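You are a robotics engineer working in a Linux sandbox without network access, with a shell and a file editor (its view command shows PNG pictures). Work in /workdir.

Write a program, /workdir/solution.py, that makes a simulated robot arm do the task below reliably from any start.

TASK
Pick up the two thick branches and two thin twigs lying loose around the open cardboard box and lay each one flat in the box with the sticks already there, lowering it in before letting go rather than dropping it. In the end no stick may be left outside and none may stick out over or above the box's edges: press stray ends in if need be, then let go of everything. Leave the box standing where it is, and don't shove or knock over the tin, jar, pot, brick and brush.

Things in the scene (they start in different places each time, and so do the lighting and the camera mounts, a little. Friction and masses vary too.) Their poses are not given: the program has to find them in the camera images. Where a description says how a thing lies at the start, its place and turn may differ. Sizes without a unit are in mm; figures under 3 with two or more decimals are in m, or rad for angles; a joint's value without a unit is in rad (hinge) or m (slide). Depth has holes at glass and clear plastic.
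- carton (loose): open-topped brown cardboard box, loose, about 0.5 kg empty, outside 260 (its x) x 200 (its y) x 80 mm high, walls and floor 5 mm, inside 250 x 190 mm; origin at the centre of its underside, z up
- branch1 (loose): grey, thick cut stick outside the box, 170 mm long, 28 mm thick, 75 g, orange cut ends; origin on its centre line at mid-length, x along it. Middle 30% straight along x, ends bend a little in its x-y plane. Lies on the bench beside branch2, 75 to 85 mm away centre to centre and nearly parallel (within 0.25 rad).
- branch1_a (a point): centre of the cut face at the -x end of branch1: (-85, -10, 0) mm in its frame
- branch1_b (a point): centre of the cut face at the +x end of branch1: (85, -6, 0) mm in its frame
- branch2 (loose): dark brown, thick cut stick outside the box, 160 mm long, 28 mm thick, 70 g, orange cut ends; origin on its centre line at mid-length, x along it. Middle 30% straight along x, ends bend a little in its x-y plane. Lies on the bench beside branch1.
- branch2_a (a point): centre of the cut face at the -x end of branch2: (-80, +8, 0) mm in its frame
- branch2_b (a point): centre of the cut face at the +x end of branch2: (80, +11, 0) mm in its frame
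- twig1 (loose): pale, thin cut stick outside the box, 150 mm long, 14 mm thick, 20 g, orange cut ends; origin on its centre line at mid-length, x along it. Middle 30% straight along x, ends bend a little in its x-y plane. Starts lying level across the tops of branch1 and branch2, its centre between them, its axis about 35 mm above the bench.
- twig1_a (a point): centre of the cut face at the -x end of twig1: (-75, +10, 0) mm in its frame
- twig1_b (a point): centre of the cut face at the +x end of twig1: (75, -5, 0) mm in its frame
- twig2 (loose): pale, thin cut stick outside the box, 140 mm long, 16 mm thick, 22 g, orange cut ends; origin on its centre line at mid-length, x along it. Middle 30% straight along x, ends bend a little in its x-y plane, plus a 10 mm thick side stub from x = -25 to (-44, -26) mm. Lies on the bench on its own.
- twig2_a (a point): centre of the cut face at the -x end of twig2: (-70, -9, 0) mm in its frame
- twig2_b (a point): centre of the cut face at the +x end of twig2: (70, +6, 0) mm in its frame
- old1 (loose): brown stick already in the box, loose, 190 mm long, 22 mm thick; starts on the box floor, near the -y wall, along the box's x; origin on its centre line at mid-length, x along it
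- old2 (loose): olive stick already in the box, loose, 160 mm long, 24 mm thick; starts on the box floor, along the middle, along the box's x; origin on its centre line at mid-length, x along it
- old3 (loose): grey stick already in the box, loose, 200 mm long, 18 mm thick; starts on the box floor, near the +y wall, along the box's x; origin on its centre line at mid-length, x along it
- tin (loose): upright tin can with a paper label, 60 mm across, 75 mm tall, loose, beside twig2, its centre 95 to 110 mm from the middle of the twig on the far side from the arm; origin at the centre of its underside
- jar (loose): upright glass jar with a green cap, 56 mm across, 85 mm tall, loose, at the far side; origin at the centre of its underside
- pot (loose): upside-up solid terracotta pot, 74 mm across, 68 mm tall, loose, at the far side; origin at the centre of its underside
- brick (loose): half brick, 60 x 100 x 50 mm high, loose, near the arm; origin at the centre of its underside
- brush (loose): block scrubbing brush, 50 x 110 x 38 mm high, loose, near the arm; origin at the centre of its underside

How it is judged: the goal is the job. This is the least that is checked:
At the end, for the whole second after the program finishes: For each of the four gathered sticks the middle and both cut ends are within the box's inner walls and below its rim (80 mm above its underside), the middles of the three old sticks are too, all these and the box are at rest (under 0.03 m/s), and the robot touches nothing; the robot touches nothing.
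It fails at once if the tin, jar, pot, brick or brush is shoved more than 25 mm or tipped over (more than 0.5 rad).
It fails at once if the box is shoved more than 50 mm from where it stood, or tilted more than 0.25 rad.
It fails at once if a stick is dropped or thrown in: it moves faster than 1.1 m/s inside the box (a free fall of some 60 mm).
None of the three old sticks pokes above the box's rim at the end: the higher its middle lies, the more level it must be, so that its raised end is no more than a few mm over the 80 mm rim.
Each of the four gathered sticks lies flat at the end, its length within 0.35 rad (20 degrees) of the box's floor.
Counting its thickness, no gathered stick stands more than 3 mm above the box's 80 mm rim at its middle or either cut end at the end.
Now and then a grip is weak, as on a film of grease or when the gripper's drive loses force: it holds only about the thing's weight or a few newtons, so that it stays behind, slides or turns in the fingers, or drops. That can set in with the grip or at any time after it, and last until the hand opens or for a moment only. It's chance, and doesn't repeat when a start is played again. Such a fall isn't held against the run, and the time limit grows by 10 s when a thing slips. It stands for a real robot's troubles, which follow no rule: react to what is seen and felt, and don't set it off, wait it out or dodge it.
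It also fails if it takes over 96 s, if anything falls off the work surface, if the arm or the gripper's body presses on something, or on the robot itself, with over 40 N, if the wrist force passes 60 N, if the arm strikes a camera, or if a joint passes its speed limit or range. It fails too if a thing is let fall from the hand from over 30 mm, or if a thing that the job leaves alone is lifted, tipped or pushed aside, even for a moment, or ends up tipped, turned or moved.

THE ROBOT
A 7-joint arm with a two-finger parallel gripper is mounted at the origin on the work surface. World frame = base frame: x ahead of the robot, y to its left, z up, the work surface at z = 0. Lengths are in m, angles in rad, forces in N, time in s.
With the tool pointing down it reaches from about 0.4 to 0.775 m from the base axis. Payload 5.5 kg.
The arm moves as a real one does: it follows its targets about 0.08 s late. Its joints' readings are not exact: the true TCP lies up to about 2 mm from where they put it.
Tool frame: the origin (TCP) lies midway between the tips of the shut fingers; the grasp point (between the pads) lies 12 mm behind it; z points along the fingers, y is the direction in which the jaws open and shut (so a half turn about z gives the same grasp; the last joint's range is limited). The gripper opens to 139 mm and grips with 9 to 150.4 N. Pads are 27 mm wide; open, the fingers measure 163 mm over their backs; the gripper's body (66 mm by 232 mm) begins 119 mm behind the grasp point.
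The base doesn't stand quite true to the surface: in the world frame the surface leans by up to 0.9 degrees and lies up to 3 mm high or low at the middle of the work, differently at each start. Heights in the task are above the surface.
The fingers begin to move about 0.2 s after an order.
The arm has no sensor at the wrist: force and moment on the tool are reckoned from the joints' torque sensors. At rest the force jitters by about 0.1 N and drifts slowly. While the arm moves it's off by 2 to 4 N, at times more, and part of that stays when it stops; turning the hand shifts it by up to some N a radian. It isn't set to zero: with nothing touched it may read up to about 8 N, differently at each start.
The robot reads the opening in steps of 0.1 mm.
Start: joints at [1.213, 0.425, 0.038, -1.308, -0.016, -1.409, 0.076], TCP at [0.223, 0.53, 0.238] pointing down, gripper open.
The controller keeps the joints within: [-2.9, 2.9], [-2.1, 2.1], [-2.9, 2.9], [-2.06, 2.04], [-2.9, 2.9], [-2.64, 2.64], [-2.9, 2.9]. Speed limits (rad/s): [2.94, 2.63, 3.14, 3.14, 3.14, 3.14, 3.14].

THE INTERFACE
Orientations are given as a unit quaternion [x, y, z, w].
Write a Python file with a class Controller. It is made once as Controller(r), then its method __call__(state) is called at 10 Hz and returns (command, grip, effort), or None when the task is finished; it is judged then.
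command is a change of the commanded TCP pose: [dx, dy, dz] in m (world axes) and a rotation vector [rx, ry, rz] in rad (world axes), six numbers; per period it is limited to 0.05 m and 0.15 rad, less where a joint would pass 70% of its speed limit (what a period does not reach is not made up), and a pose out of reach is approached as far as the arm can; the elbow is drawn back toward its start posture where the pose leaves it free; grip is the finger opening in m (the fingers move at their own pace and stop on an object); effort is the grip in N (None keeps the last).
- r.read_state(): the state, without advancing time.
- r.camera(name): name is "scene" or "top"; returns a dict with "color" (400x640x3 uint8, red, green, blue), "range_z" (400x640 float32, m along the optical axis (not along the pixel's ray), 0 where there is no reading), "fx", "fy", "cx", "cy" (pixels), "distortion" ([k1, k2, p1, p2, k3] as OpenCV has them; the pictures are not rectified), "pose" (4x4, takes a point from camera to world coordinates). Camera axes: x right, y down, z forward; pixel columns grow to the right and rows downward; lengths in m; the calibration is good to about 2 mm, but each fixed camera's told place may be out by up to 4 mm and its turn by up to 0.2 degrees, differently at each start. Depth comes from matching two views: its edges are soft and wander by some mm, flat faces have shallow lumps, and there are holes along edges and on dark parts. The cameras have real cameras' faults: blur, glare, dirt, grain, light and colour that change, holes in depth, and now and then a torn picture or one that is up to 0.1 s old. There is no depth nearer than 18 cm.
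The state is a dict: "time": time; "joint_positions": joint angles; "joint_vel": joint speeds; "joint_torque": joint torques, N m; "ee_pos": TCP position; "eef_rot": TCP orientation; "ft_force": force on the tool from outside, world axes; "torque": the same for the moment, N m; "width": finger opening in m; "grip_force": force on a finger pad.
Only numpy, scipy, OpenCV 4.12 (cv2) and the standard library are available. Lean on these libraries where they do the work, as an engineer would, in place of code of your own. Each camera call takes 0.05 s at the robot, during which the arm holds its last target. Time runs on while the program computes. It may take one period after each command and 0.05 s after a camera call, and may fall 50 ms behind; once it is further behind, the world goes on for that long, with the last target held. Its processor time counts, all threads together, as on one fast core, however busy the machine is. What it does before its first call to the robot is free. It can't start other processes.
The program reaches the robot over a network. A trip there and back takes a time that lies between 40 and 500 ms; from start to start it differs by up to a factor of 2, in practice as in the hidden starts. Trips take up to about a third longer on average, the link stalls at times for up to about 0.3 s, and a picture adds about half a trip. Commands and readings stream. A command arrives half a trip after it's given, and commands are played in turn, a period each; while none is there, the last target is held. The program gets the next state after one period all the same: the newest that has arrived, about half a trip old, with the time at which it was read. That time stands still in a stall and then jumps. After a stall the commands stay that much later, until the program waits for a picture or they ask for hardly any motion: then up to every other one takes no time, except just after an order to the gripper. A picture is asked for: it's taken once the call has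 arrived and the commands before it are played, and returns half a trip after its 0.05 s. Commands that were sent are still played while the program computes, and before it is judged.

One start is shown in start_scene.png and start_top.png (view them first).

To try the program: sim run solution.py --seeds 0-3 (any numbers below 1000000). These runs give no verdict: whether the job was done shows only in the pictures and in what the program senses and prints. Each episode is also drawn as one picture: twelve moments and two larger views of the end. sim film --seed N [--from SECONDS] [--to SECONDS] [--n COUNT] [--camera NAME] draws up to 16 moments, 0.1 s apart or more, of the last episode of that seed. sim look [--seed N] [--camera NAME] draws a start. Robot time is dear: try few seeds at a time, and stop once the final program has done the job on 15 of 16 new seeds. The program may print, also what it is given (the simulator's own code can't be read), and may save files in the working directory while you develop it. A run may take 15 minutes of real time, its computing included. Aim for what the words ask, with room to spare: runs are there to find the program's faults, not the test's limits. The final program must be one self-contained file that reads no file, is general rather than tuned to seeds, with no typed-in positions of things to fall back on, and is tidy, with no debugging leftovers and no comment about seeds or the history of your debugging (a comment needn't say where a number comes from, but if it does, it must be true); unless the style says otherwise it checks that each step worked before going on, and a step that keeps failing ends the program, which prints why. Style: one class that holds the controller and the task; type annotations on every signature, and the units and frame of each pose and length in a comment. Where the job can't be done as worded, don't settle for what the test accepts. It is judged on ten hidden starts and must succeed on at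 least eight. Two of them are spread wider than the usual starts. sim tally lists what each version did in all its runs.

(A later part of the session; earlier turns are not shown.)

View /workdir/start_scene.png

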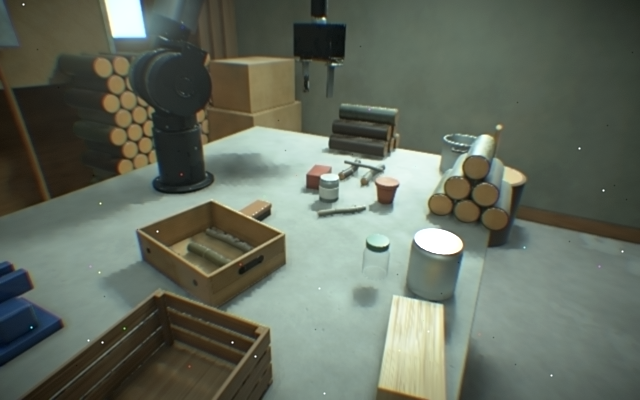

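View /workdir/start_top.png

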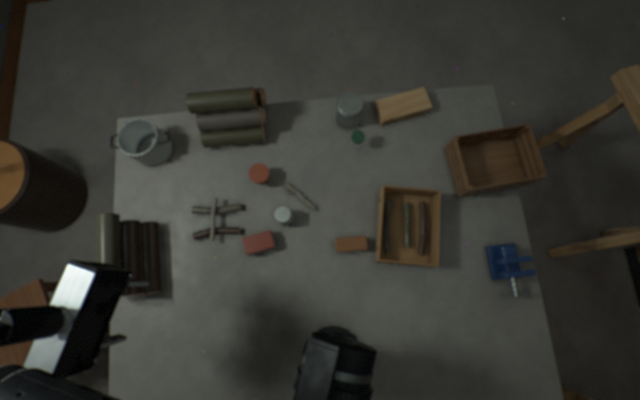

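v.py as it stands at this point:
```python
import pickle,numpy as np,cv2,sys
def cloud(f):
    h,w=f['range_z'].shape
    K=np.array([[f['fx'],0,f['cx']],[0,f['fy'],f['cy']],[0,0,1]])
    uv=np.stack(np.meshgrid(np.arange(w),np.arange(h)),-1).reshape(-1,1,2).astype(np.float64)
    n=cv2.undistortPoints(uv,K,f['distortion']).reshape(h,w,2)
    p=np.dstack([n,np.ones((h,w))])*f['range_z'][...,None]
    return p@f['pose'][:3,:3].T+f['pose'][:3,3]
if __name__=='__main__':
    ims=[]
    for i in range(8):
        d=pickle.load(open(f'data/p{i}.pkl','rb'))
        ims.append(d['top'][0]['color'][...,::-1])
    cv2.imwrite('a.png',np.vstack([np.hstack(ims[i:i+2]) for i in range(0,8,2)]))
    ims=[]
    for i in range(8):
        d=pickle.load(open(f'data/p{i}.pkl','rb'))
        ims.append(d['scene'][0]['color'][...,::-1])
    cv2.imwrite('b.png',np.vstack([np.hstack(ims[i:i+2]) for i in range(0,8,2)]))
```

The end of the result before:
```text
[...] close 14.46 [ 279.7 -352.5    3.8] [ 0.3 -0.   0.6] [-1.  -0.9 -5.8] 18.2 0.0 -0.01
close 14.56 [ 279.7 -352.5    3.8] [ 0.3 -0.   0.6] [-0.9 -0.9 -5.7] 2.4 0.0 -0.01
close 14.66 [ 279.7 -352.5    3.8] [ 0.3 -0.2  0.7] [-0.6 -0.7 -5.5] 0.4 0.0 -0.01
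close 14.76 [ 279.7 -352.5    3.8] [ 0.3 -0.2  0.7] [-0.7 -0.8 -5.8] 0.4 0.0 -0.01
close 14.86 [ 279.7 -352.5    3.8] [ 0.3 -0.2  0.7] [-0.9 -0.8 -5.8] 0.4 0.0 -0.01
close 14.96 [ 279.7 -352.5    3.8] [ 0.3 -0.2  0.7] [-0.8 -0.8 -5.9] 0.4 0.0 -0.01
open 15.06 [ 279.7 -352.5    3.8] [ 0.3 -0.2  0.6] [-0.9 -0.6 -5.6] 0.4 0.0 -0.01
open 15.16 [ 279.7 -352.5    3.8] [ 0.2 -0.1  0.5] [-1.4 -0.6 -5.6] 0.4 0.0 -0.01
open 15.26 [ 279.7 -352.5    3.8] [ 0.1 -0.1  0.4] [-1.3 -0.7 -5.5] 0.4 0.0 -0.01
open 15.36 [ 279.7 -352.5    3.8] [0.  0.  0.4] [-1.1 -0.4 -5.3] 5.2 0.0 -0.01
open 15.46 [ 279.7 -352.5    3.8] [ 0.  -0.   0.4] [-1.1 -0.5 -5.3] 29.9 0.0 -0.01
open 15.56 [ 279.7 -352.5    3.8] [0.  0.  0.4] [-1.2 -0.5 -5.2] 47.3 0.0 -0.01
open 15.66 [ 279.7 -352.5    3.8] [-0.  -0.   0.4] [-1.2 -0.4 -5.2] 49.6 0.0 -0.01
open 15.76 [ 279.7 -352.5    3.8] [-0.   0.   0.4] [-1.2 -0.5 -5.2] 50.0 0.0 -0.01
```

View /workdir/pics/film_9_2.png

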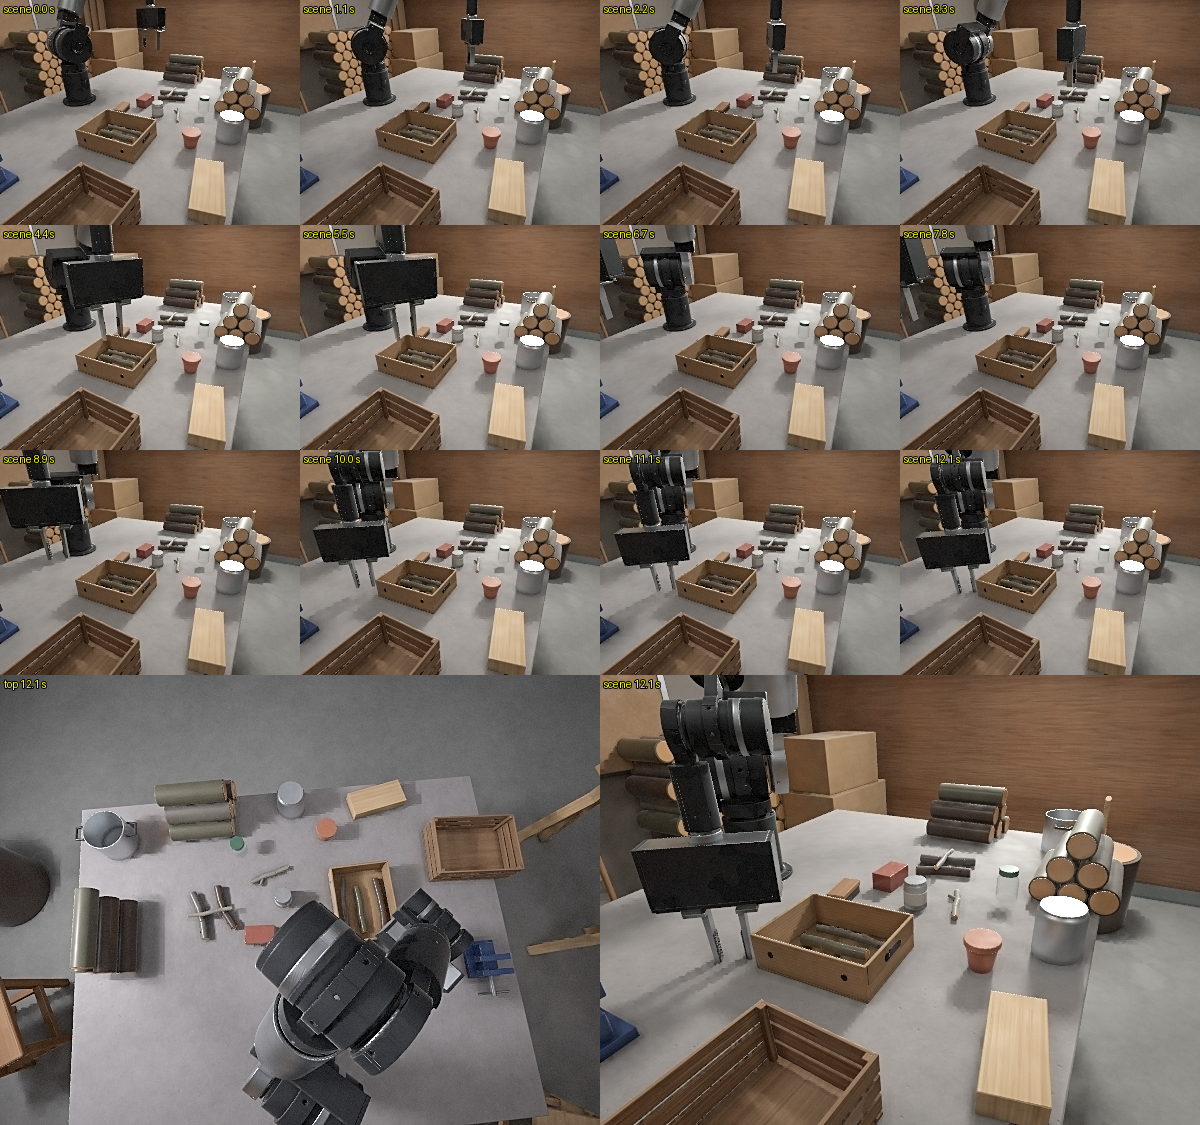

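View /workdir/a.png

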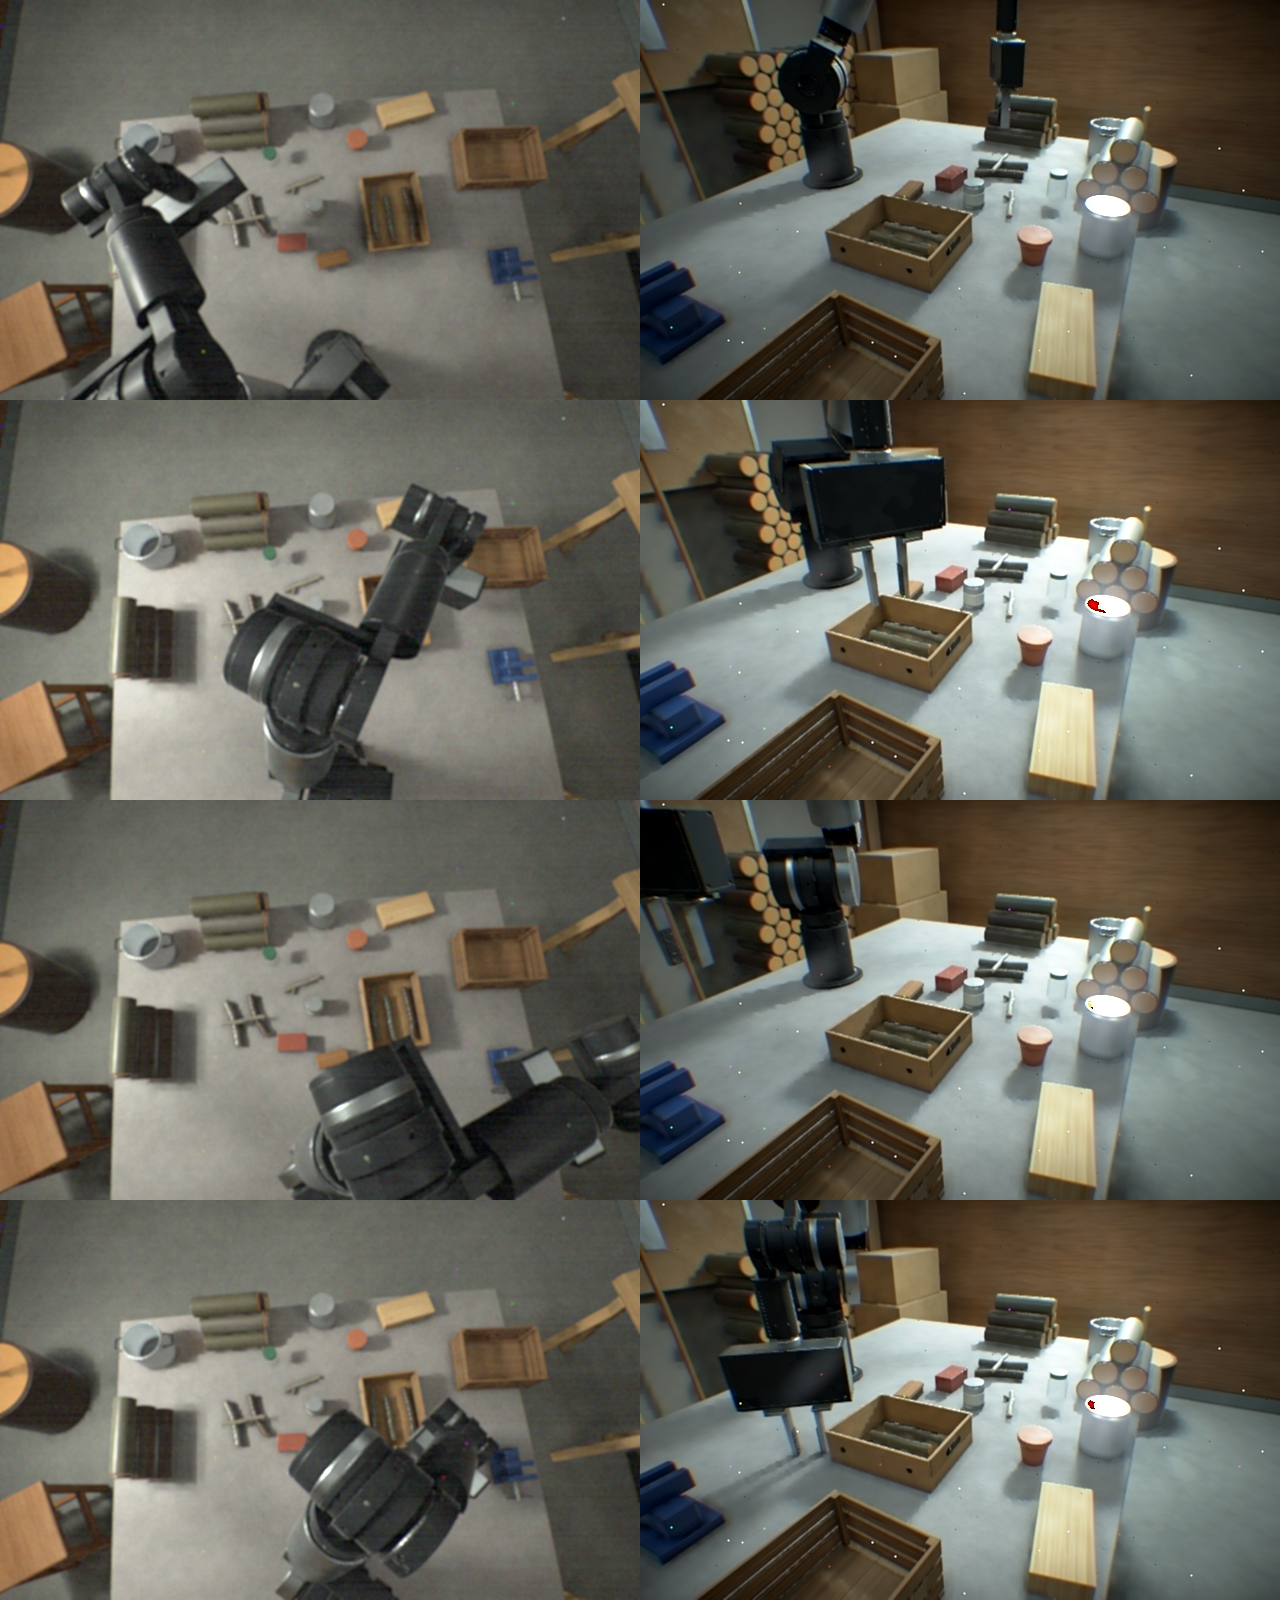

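```bash
cd /workdir; cat > v3.py <<'E'
from v import *
import warnings; warnings.simplefilter('ignore')
from scipy import ndimage as ni
np.set_printoptions(precision=1,suppress=True,linewidth=200)
C=.0025
def hm(fr):
    f=dict(fr[0]); z=np.stack([g['range_z'] for g in fr]); z[z==0]=np.nan; f['range_z']=np.nanmedian(z,0)
    P=cloud(f)
    m=(P[...,0]>.3)&(P[...,0]<.8)&(abs(P[...,1])<.5)&(abs(P[...,2])<.025)
    Q=P[m]; A=np.c_[Q[:,:2]-[.58,0],np.ones(len(Q))]; k=np.ones(len(Q),bool)
    for t in (.012,.006,.004,.003,.003):
        c=np.linalg.lstsq(A[k],Q[k,2],rcond=None)[0]; k=abs(A@c-Q[:,2])<t
    P[...,2]-=(P[...,0]-.58)*c[0]+P[...,1]*c[1]+c[2]
    return P,c,np.std((A@c-Q[:,2])[k])
ims=[];im2=[]
for i in range(8):
    d=pickle.load(open(f'data/p{i}.pkl','rb'))
    P,c,s=hm(d['top'][:3]); P2,c2,s2=hm(d['scene'][:3])
    print(i,c*1e3,c2*1e3,'%.2f %.2f'%(s*1e3,s2*1e3), [ '%.1f'%(hm([g])[1][2]*1e3) for g in d['top']])
    U=cv2.resize(P.astype(np.float32),None,fx=2,fy=2).reshape(-1,3); U=U[np.isfinite(U).all(1)]
    ij=np.rint((U[:,:2]-[.3,-.6])/C).astype(int); k=(ij>=0).all(1)&(ij<[220,480]).all(1)
    H=np.full((220,480),-1.,np.float32); np.maximum.at(H,tuple(ij[k].T),U[k,2])
    im=cv2.applyColorMap(np.clip((H+.005)/.085*255,0,255).astype(np.uint8),cv2.COLORMAP_TURBO); im[H<-.5]=255
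    ims.append(cv2.resize(im[::-1,::-1],None,fx=2,fy=2,interpolation=0))
cv2.imwrite('a.png',np.vstack([np.hstack(ims[i:i+2]) for i in range(0,8,2)]))
pics=pickle.load(open('data/mp.pkl','rb'))
for k,v in pics.items():
    for f in v[:2]:
        c=hm([f])[1]; print(k,'bench at touch', 1e3*(c@[.28-.58,-.352,1]))
E
python3 v3.py
```

View /workdir/a.png

```text
0 [-1.3  8.6  6.5] [-8.6  9.4  7.4] 1.57 1.38 ['6.6', '6.7', '6.6', '6.5']
1 [-15.1   3.5  -3.4] [-11.9   1.4  -1.1] 1.59 1.32 ['-3.3', '-3.3', '-3.3', '-3.4']
2 [ 4.3  9.7 -1.4] [ 2.  14.4  2.2] 1.59 1.28 ['-1.3', '-1.2', '-1.3', '-1.1']
3 [15.   2.   3.5] [ 8.   1.6 -2.2] 1.60 1.40 ['3.7', '3.7', '3.5', '3.9']
4 [-9.6 -2.1  4.7] [-10.5  -0.3   4.1] 1.58 1.33 ['4.8', '5.0', '4.7', '4.8']
5 [-1.4 13.  -3.8] [-2.3 13.4 -2.7] 1.58 1.27 ['-3.7', '-3.5', '-3.5', '-3.4']
6 [-9.4 -1.4  7.6] [-8.6  3.   5. ] 1.58 1.31 ['7.9', '7.8', '7.7', '7.6']
7 [ 8.8 11.6  1.3] [ 5.3 12.9  3.4] 1.58 1.32 ['1.6', '1.5', '1.5', '1.4']
a bench at touch -5.745761274939653
a bench at touch -3.2671215440732166
b bench at touch -5.81470890038428
b bench at touch -3.6549131886702235
c bench at touch -5.649924996707311
c bench at touch -3.83996351712988
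d bench at touch -3.7508365621251802
d bench at touch -3.446261578246921
```

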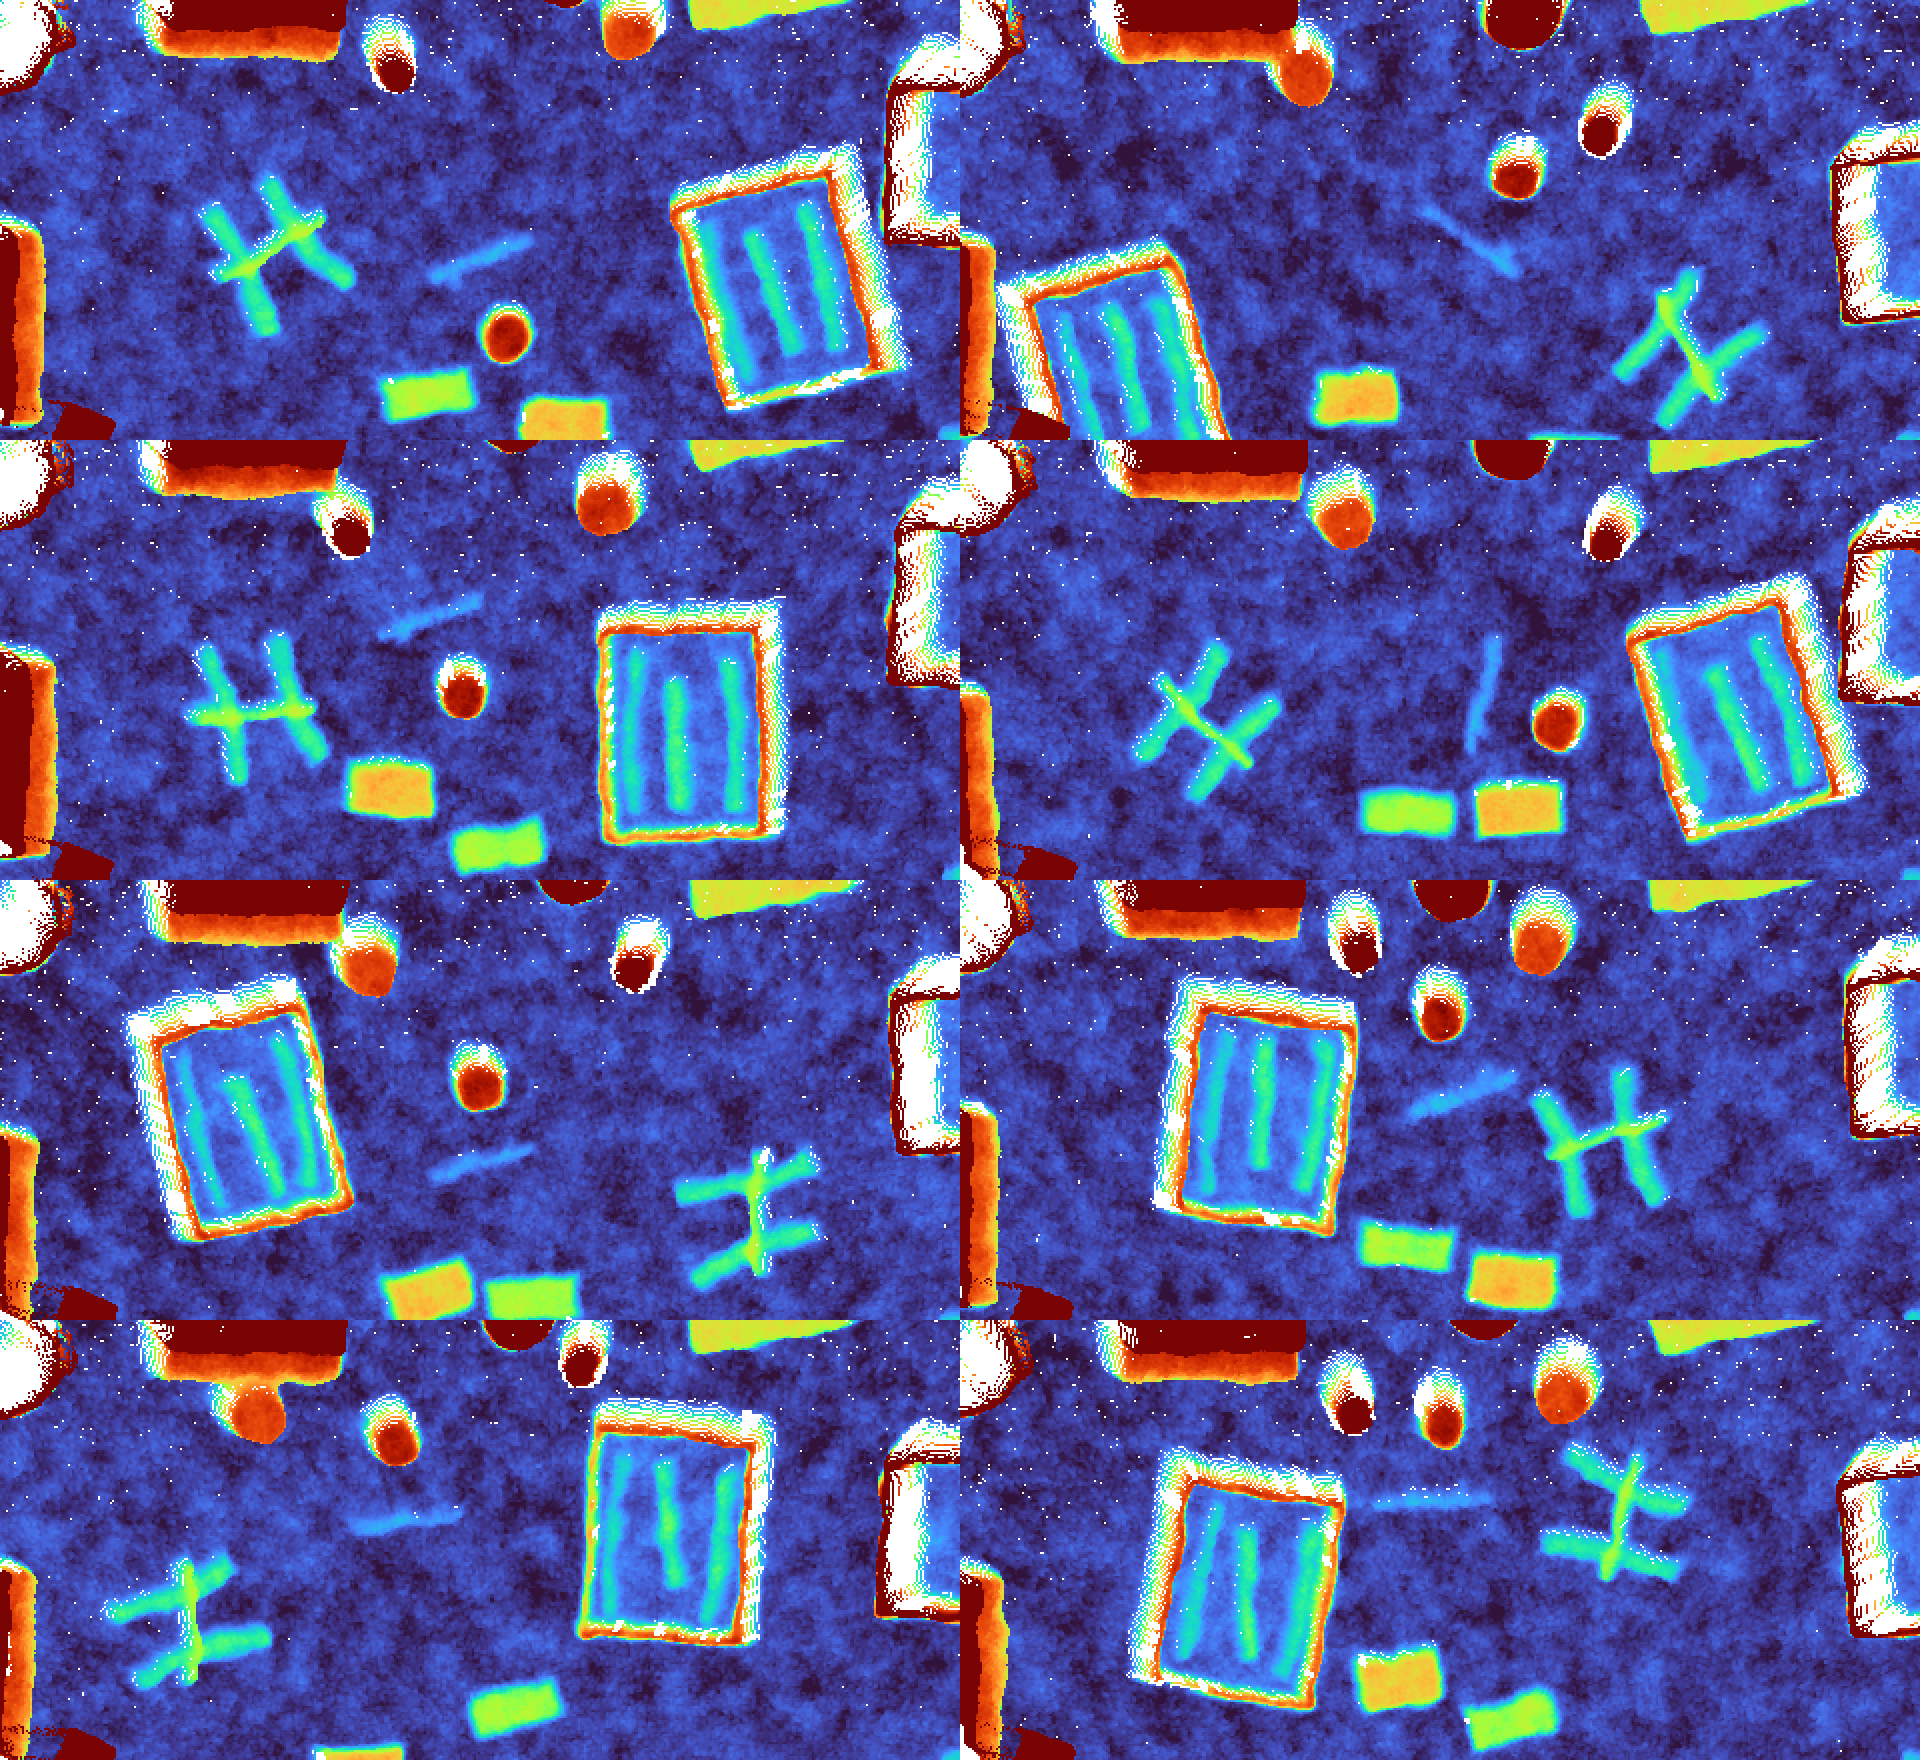

